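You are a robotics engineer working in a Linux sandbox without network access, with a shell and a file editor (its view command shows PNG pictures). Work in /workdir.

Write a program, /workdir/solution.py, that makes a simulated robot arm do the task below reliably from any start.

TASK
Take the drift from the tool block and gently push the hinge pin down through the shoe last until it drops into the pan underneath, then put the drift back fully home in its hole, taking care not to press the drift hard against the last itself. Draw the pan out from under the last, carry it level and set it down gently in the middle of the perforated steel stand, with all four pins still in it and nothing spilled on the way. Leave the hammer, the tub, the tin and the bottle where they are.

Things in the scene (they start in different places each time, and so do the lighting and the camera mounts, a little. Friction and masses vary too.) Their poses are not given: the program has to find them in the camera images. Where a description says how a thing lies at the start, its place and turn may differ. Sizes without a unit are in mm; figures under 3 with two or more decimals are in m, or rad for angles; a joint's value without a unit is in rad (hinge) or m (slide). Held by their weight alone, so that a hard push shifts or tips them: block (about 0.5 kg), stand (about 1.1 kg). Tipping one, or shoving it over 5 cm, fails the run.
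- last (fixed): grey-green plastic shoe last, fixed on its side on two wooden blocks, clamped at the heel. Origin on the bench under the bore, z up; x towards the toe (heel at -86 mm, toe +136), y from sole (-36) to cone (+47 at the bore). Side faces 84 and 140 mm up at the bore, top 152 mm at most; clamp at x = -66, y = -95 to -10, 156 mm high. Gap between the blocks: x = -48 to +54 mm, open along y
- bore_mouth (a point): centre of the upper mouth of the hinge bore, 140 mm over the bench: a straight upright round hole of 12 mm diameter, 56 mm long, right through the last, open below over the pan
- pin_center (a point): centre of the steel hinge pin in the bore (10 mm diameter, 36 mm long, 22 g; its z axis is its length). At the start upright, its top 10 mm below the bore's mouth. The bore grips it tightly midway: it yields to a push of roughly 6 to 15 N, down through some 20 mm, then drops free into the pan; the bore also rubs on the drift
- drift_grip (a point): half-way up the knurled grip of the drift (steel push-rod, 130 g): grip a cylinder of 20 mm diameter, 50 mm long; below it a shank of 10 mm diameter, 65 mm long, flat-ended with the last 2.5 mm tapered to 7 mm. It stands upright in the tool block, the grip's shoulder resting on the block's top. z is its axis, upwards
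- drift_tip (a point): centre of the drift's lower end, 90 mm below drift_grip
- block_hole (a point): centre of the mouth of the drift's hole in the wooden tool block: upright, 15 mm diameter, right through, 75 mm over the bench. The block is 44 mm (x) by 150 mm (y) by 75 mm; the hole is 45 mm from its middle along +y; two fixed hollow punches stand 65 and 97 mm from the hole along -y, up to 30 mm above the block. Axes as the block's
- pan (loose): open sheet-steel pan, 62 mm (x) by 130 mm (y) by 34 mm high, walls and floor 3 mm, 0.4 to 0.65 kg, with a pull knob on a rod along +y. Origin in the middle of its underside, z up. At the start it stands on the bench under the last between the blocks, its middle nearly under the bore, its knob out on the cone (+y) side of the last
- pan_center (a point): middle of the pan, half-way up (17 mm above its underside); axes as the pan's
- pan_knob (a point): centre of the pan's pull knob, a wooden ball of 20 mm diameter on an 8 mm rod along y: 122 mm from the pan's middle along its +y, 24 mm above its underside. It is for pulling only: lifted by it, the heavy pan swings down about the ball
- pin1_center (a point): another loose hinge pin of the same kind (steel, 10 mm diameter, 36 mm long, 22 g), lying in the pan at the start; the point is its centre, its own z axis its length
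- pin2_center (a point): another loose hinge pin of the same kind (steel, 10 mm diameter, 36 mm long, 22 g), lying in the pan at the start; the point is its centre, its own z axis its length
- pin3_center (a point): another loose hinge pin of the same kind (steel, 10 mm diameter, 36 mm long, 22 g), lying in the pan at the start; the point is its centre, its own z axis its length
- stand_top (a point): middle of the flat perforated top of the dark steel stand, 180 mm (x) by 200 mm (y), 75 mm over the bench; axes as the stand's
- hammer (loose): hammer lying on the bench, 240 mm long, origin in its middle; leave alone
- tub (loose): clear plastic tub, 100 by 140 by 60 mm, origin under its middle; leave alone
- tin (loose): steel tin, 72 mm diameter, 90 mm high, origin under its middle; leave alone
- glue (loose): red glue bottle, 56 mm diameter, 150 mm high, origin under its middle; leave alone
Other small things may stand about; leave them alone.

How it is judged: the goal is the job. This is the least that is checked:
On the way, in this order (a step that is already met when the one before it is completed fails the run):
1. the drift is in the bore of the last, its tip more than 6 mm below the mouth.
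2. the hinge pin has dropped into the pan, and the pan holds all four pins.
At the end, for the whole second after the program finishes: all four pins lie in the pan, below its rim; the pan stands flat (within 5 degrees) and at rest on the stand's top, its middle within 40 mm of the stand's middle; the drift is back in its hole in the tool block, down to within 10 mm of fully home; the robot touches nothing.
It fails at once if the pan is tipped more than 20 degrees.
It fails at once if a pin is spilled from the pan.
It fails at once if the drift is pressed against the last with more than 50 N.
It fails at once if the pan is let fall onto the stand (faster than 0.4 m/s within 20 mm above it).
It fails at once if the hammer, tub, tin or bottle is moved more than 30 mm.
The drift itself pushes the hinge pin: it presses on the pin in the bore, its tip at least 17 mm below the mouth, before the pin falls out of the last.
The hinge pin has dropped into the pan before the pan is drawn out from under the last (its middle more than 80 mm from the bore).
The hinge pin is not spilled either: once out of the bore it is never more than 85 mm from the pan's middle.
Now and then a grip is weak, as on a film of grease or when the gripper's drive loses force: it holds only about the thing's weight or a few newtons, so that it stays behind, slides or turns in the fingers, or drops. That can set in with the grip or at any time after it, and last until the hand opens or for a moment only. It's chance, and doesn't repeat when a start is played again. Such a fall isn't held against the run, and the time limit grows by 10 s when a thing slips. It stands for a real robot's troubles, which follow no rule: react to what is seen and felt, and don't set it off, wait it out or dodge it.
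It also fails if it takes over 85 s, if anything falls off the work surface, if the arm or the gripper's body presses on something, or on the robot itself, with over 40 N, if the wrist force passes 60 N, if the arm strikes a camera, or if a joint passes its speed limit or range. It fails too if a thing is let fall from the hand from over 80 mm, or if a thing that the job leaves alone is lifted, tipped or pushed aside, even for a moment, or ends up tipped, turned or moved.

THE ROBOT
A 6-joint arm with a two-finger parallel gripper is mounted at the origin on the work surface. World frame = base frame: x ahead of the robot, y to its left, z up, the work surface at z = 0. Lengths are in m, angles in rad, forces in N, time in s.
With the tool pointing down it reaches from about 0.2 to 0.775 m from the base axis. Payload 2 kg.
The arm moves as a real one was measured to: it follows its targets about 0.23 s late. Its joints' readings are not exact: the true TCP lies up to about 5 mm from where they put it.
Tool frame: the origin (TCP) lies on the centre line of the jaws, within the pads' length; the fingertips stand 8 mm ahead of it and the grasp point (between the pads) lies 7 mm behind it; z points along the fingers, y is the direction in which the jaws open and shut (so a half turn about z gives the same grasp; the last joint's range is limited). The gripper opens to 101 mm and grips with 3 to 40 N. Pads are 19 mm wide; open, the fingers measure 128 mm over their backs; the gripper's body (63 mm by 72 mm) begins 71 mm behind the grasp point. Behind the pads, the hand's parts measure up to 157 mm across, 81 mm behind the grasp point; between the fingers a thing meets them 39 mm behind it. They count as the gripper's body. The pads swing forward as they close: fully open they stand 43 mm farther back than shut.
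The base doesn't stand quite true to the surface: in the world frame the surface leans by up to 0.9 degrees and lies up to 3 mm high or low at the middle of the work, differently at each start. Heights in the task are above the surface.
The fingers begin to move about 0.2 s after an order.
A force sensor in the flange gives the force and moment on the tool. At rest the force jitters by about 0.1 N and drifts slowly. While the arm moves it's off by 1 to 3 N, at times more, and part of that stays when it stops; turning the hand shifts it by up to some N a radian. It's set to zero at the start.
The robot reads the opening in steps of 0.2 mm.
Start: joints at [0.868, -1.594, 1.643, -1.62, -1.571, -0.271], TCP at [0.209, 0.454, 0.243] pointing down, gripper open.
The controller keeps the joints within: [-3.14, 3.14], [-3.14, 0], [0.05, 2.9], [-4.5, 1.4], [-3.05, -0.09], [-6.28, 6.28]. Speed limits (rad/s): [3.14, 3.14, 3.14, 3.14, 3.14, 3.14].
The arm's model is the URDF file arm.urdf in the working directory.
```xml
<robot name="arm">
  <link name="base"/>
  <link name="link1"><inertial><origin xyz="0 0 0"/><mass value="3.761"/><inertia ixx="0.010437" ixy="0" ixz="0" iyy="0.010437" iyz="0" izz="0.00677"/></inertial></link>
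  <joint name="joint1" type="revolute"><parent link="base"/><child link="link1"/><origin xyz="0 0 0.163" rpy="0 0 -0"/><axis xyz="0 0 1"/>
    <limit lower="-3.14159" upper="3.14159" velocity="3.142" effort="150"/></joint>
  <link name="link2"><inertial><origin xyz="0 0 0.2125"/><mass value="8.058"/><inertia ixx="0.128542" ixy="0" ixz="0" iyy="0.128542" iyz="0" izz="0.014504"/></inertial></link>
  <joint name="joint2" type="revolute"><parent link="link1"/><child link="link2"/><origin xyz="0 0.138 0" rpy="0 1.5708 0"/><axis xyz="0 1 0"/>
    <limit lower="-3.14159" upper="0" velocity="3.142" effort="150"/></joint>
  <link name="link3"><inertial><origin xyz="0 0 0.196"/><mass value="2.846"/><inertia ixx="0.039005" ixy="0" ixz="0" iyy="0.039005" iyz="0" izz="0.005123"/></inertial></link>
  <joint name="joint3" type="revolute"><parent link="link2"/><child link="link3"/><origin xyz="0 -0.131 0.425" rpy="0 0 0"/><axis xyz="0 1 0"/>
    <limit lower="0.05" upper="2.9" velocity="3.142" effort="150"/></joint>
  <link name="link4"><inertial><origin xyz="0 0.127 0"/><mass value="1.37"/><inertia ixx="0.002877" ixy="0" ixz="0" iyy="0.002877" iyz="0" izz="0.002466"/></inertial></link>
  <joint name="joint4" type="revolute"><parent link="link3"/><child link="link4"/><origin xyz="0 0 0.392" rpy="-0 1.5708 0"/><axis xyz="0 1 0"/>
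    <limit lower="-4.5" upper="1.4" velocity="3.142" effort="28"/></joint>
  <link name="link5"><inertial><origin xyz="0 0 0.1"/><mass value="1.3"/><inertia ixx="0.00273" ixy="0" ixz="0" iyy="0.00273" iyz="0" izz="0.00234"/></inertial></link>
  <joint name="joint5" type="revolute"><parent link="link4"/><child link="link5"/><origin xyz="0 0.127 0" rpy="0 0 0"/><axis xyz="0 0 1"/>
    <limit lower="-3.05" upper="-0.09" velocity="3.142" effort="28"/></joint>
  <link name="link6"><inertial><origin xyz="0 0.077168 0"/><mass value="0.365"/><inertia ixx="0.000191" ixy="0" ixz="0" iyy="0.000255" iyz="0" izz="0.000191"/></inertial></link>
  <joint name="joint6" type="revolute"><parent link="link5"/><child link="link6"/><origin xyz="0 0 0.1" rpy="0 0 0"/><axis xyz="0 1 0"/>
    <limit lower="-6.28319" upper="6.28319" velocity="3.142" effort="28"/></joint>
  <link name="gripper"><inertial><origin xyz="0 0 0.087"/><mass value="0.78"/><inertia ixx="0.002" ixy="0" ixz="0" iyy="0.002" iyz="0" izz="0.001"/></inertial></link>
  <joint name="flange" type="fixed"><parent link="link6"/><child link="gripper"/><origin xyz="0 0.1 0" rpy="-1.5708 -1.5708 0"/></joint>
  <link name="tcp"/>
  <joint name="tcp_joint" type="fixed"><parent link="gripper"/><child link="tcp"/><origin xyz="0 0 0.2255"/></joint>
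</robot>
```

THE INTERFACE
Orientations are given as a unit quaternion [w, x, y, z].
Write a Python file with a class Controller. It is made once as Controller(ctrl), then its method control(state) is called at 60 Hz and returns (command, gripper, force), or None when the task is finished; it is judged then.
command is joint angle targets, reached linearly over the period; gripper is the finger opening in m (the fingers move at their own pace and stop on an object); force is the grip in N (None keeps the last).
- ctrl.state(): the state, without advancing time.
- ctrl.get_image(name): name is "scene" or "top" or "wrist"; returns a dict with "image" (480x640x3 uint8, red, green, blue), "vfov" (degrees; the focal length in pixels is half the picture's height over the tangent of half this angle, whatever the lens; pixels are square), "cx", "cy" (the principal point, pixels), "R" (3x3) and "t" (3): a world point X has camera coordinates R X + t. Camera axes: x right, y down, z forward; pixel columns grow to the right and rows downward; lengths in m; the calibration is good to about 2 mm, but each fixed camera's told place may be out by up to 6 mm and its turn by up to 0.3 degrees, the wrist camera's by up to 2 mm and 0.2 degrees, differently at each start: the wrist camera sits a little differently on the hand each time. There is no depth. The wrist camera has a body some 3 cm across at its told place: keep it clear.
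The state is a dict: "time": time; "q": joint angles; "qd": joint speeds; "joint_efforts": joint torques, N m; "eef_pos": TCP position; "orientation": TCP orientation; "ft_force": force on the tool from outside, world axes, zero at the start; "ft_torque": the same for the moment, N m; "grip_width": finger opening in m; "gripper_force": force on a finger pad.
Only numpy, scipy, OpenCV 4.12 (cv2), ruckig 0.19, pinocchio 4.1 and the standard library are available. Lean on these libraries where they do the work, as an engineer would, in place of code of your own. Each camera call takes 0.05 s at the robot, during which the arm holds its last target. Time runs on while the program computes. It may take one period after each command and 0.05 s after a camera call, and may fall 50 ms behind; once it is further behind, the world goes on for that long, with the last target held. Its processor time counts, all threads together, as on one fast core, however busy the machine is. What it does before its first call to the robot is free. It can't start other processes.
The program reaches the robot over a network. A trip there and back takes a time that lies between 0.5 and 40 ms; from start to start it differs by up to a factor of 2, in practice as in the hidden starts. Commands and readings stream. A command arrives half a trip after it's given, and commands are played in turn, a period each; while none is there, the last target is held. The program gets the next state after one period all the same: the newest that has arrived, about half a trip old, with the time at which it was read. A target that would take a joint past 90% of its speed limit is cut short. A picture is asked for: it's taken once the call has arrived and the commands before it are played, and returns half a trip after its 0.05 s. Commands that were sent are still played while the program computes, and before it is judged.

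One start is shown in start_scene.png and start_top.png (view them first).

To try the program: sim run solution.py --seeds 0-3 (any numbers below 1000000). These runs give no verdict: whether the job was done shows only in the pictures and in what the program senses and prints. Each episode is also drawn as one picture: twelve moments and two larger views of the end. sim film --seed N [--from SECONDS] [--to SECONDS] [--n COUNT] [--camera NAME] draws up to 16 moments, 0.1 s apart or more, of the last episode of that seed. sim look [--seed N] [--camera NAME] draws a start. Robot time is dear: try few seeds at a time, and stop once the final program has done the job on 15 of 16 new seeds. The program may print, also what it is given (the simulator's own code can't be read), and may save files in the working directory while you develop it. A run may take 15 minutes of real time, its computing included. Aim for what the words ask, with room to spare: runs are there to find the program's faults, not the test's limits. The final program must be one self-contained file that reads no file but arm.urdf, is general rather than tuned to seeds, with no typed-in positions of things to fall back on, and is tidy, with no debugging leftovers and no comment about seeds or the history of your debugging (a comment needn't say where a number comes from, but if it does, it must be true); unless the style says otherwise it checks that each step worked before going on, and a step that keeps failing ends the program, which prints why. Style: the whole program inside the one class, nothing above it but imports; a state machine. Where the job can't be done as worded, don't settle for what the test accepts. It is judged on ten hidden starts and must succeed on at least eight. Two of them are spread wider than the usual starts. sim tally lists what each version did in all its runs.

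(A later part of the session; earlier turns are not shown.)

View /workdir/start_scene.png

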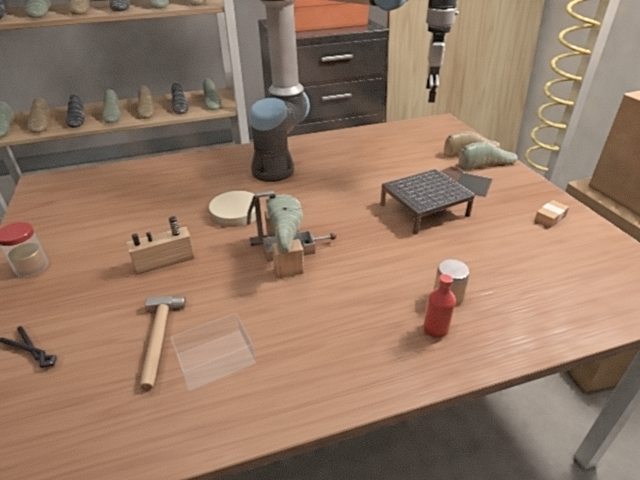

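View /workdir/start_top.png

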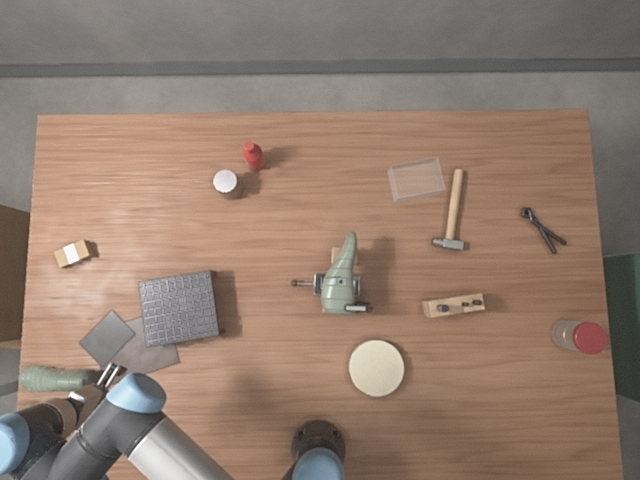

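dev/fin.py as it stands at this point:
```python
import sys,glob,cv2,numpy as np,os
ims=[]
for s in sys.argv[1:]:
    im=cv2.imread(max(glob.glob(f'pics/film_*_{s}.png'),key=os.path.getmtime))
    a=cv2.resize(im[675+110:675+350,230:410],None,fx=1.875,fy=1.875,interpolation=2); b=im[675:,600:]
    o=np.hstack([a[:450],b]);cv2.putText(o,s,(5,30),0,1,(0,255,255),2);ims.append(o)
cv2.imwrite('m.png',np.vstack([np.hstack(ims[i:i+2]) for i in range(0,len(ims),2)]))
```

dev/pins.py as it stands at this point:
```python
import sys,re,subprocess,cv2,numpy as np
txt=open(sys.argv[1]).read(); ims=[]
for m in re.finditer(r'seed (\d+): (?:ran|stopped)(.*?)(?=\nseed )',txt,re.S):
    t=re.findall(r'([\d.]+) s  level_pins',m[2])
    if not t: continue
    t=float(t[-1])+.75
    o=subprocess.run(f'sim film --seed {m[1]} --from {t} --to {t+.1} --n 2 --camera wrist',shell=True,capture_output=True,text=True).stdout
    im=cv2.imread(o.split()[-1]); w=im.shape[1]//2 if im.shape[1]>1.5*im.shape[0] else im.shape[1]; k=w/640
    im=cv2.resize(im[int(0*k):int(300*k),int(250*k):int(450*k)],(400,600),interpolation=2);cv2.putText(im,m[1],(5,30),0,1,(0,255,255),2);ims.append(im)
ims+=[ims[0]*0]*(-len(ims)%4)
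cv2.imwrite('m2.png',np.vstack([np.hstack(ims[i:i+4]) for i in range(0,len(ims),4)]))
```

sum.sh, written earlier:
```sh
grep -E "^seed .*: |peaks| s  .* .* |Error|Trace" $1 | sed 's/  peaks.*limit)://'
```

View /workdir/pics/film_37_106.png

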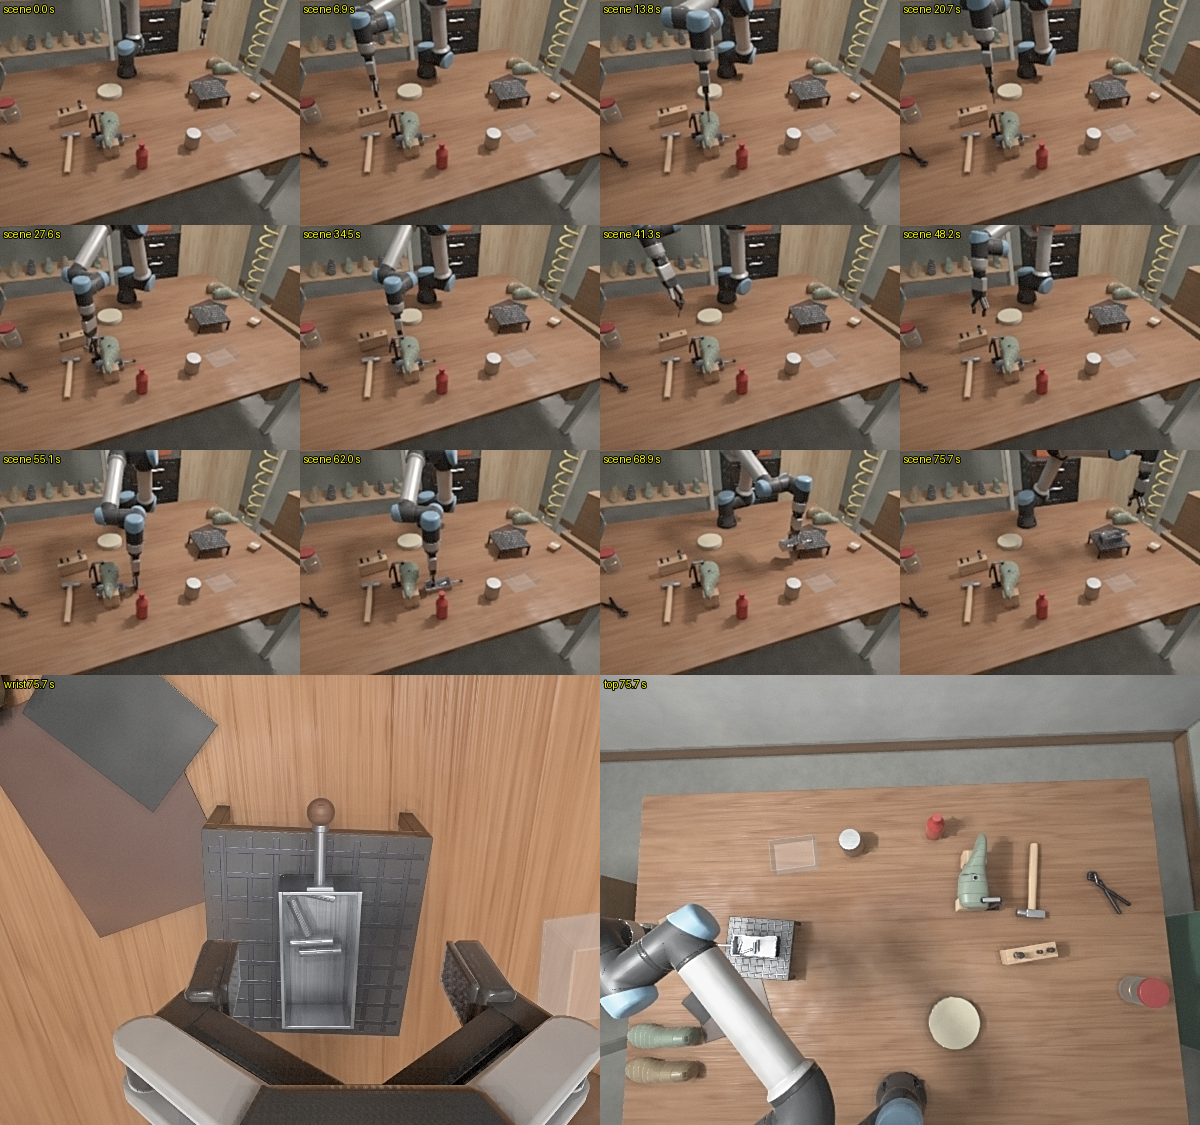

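```bash
cd /workdir; md5sum solution.py; sim run solution.py --seeds 110-115 > v3.txt; bash dev/sum.sh v3.txt; python3 dev/fin.py 110 111 112 113 114 115; python3 dev/pins.py v3.txt
```

```text
cd618f2d905af3d37693bb99a8b9a516  solution.py
seed 110: ran (54.51 s, 0.72 s of it while the program computed)
 {'wrist_N': 10.16, 'joint_speed': 0.45}
     17.8 s  the drift is 47 mm deep, pushed with up to 8 N
     53.1 s  done: the pan stands 0 mm from the middle of the stand
seed 111: ran (53.8 s, 1.01 s of it while the program computed)
 {'wrist_N': 10.24, 'joint_speed': 0.49}
     17.1 s  the drift is 48 mm deep, pushed with up to 7 N
     52.3 s  done: the pan stands 1 mm from the middle of the stand
seed 112: ran (58.93 s, 0.82 s of it while the program computed)
 {'wrist_N': 8.91, 'joint_speed': 0.44}
     18.1 s  the drift is 48 mm deep, pushed with up to 7 N
     57.4 s  done: the pan stands 1 mm from the middle of the stand
seed 113: ran (64.11 s, 0.78 s of it while the program computed)
 {'wrist_N': 8.45, 'joint_speed': 0.5}
     10.1 s  the drift has dropped
     26.1 s  the drift is 47 mm deep, pushed with up to 8 N
     62.7 s  done: the pan stands 1 mm from the middle of the stand
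seed 114: ran (56.07 s, 0.53 s of it while the program computed)
 {'wrist_N': 12.29, 'joint_speed': 0.46}
     18.1 s  the drift is 47 mm deep, pushed with up to 7 N
     54.6 s  done: the pan stands 6 mm from the middle of the stand
seed 115: ran (55.63 s, 0.74 s of it while the program computed)
 {'wrist_N': 8.46, 'joint_speed': 0.46}
     17.1 s  the drift is 47 mm deep, pushed with up to 8 N
     54.2 s  done: the pan stands 1 mm from the middle of the stand
seed 110 drawn, picture: /workdir/pics/film_43_110.png
seed 111 drawn, picture: /workdir/pics/film_43_111.png
seed 112 drawn, picture: /workdir/pics/film_43_112.png
seed 113 drawn, picture: /workdir/pics/film_43_113.png
seed 114 drawn, picture: /workdir/pics/film_43_114.png
seed 115 drawn, picture: /workdir/pics/film_43_115.png
```

View /workdir/m.png

View /workdir/m2.png

```bash
cd /workdir; sed -n '/seed 113/,/seed 114/p' v3.txt; sed -n '/seed 114/,/seed 115/p' v3.txt
```

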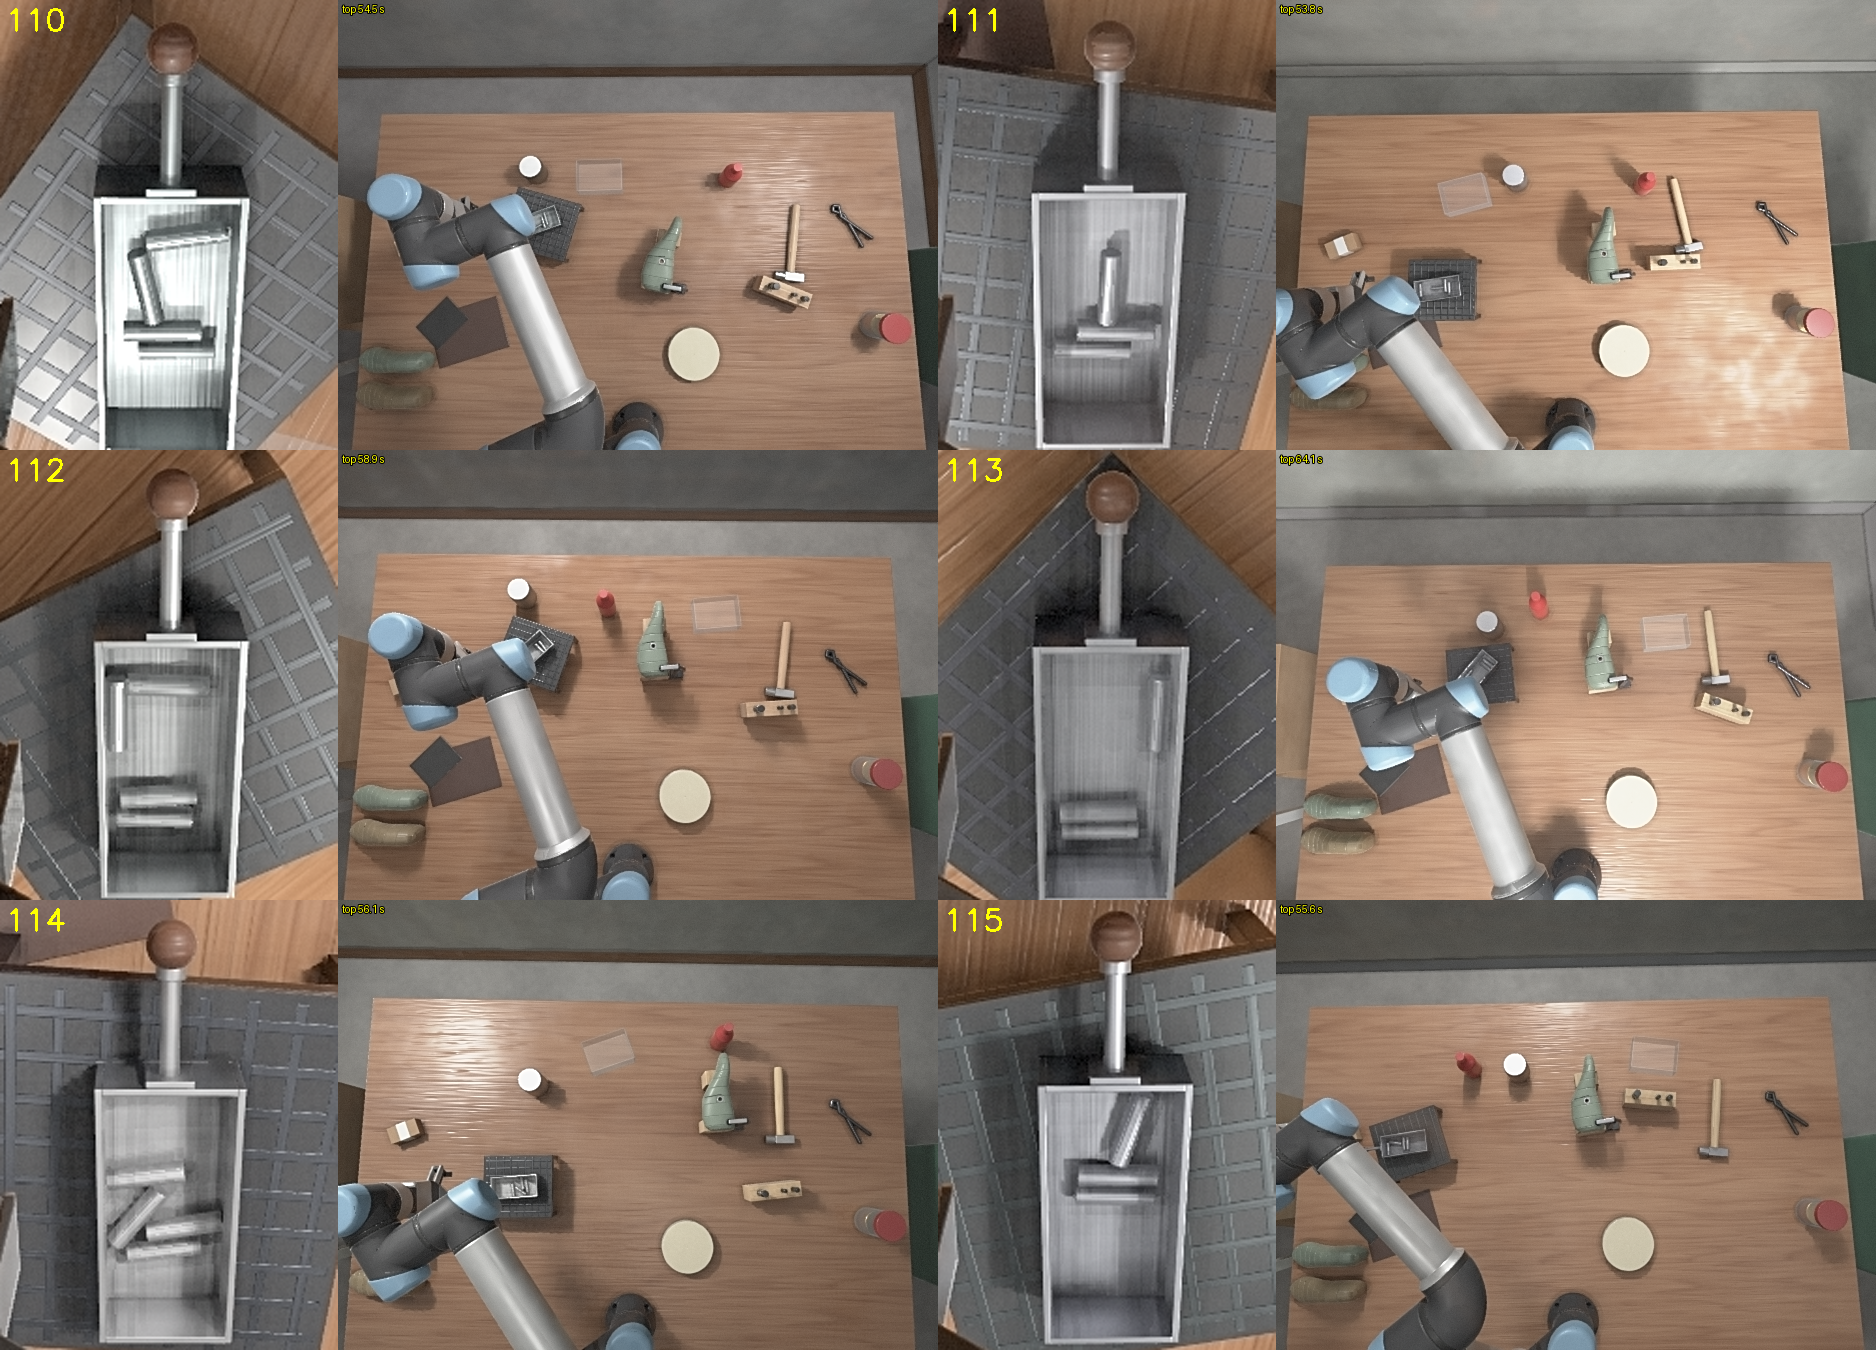

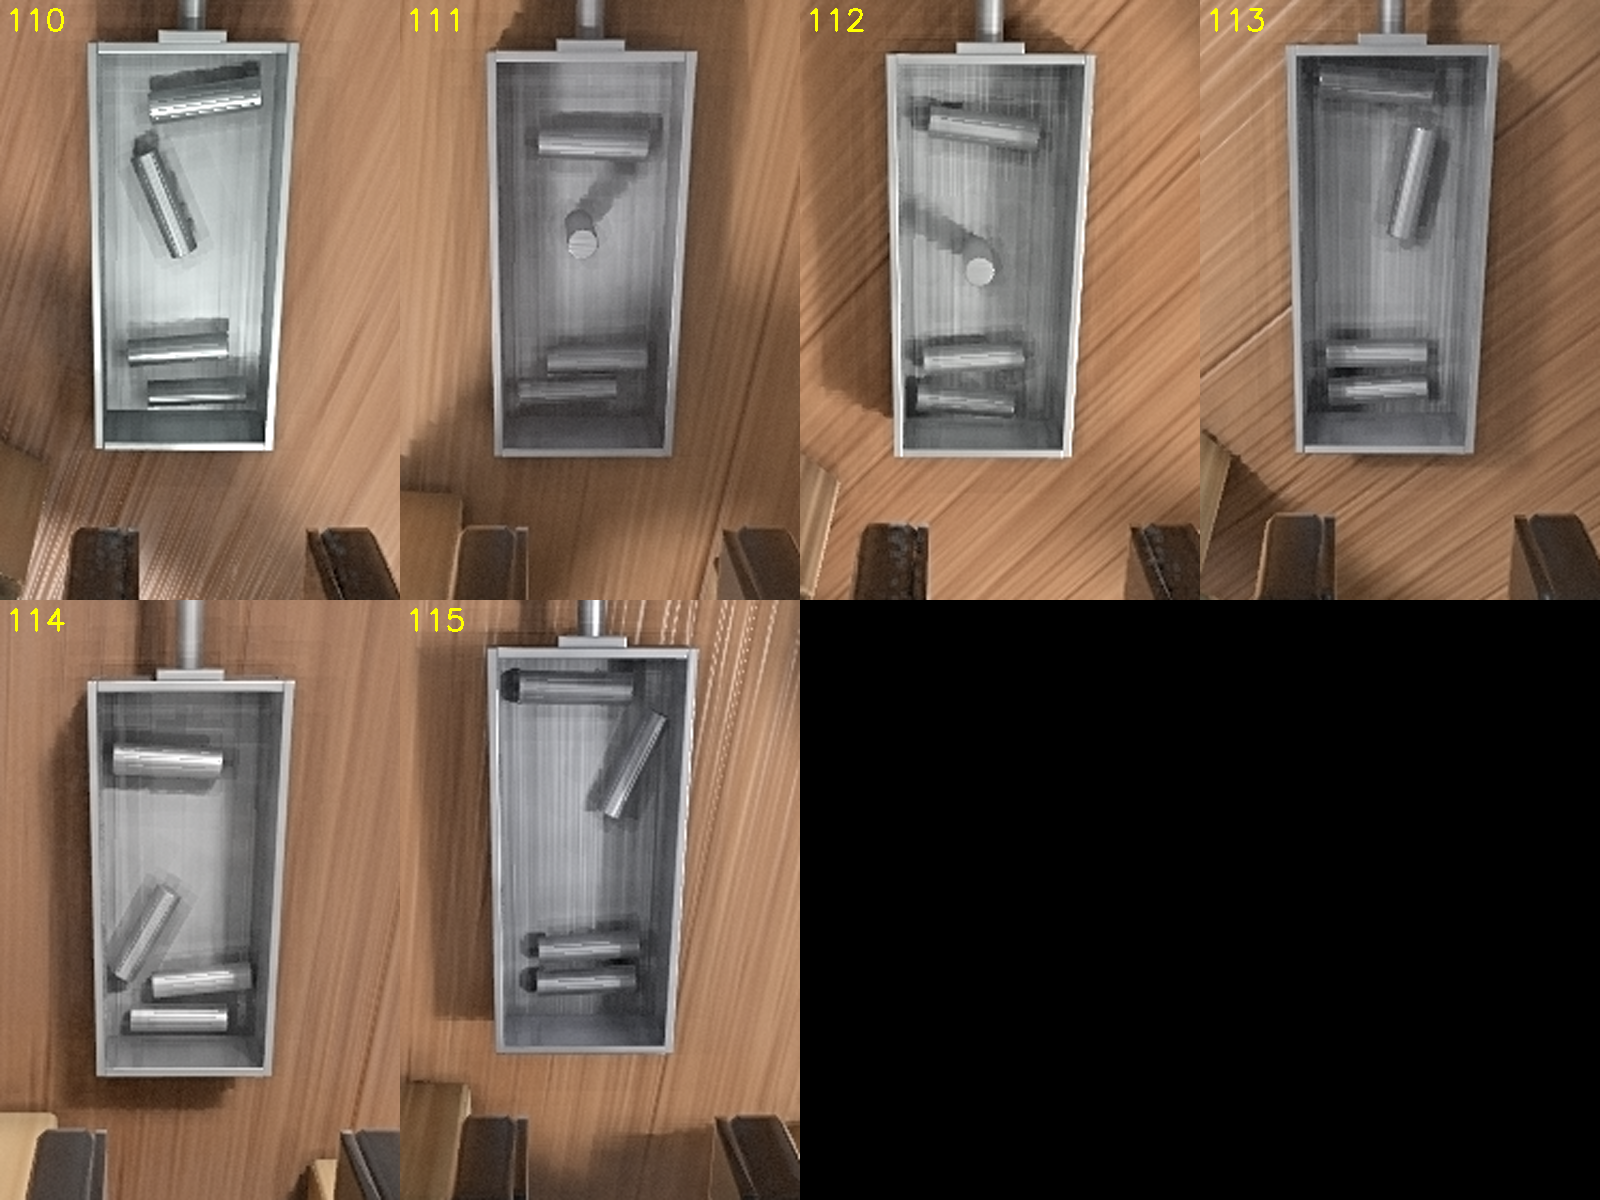

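```text
seed 113: ran (64.11 s, 0.78 s of it while the program computed)
  peaks (forces smoothed over 0.04 s; joint_speed as a share of its limit): {'wrist_N': 8.45, 'joint_speed': 0.5}
  printed:
      0.0 s  survey
      0.0 s  measure_bore
      3.4 s  grasp_drift
      8.4 s  lift_drift
     10.1 s  the drift has dropped
     10.1 s  find_drift
     12.1 s  grasp_drift
     16.5 s  lift_drift
     18.1 s  enter_bore
     22.9 s  push_pin
     26.1 s  the drift is 47 mm deep, pushed with up to 8 N
     26.1 s  lift_drift
     27.8 s  stow_drift
     35.3 s  check_drift
     37.3 s  measure_pan
     39.9 s  draw_pan
     47.2 s  measure_pan
     49.1 s  level_pins
     52.7 s  grasp_pan
     55.4 s  carry_pan
     58.2 s  set_down
     60.5 s  measure_pan
     62.7 s  done: the pan stands 1 mm from the middle of the stand
seed 114: ran (56.07 s, 0.53 s of it while the program computed)
seed 113 drawn, picture: /workdir/pics/film_43_113.png
seed 114 drawn, picture: /workdir/pics/film_43_114.png
seed 114: ran (56.07 s, 0.53 s of it while the program computed)
  peaks (forces smoothed over 0.04 s; joint_speed as a share of its limit): {'wrist_N': 12.29, 'joint_speed': 0.46}
  printed:
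      0.0 s  survey
      0.0 s  measure_bore
      3.5 s  grasp_drift
      8.5 s  lift_drift
     10.2 s  enter_bore
     14.8 s  push_pin
     18.1 s  the drift is 47 mm deep, pushed with up to 7 N
     18.1 s  lift_drift
     19.8 s  stow_drift
     27.3 s  check_drift
     29.3 s  measure_pan
     31.6 s  draw_pan
     37.0 s  measure_pan
     38.9 s  level_pins
     42.6 s  grasp_pan
     45.5 s  carry_pan
     49.1 s  set_down
     52.4 s  measure_pan
     54.6 s  done: the pan stands 6 mm from the middle of the stand
seed 115: ran (55.63 s, 0.74 s of it while the program computed)
seed 114 drawn, picture: /workdir/pics/film_43_114.png
seed 115 drawn, picture: /workdir/pics/film_43_115.png
```

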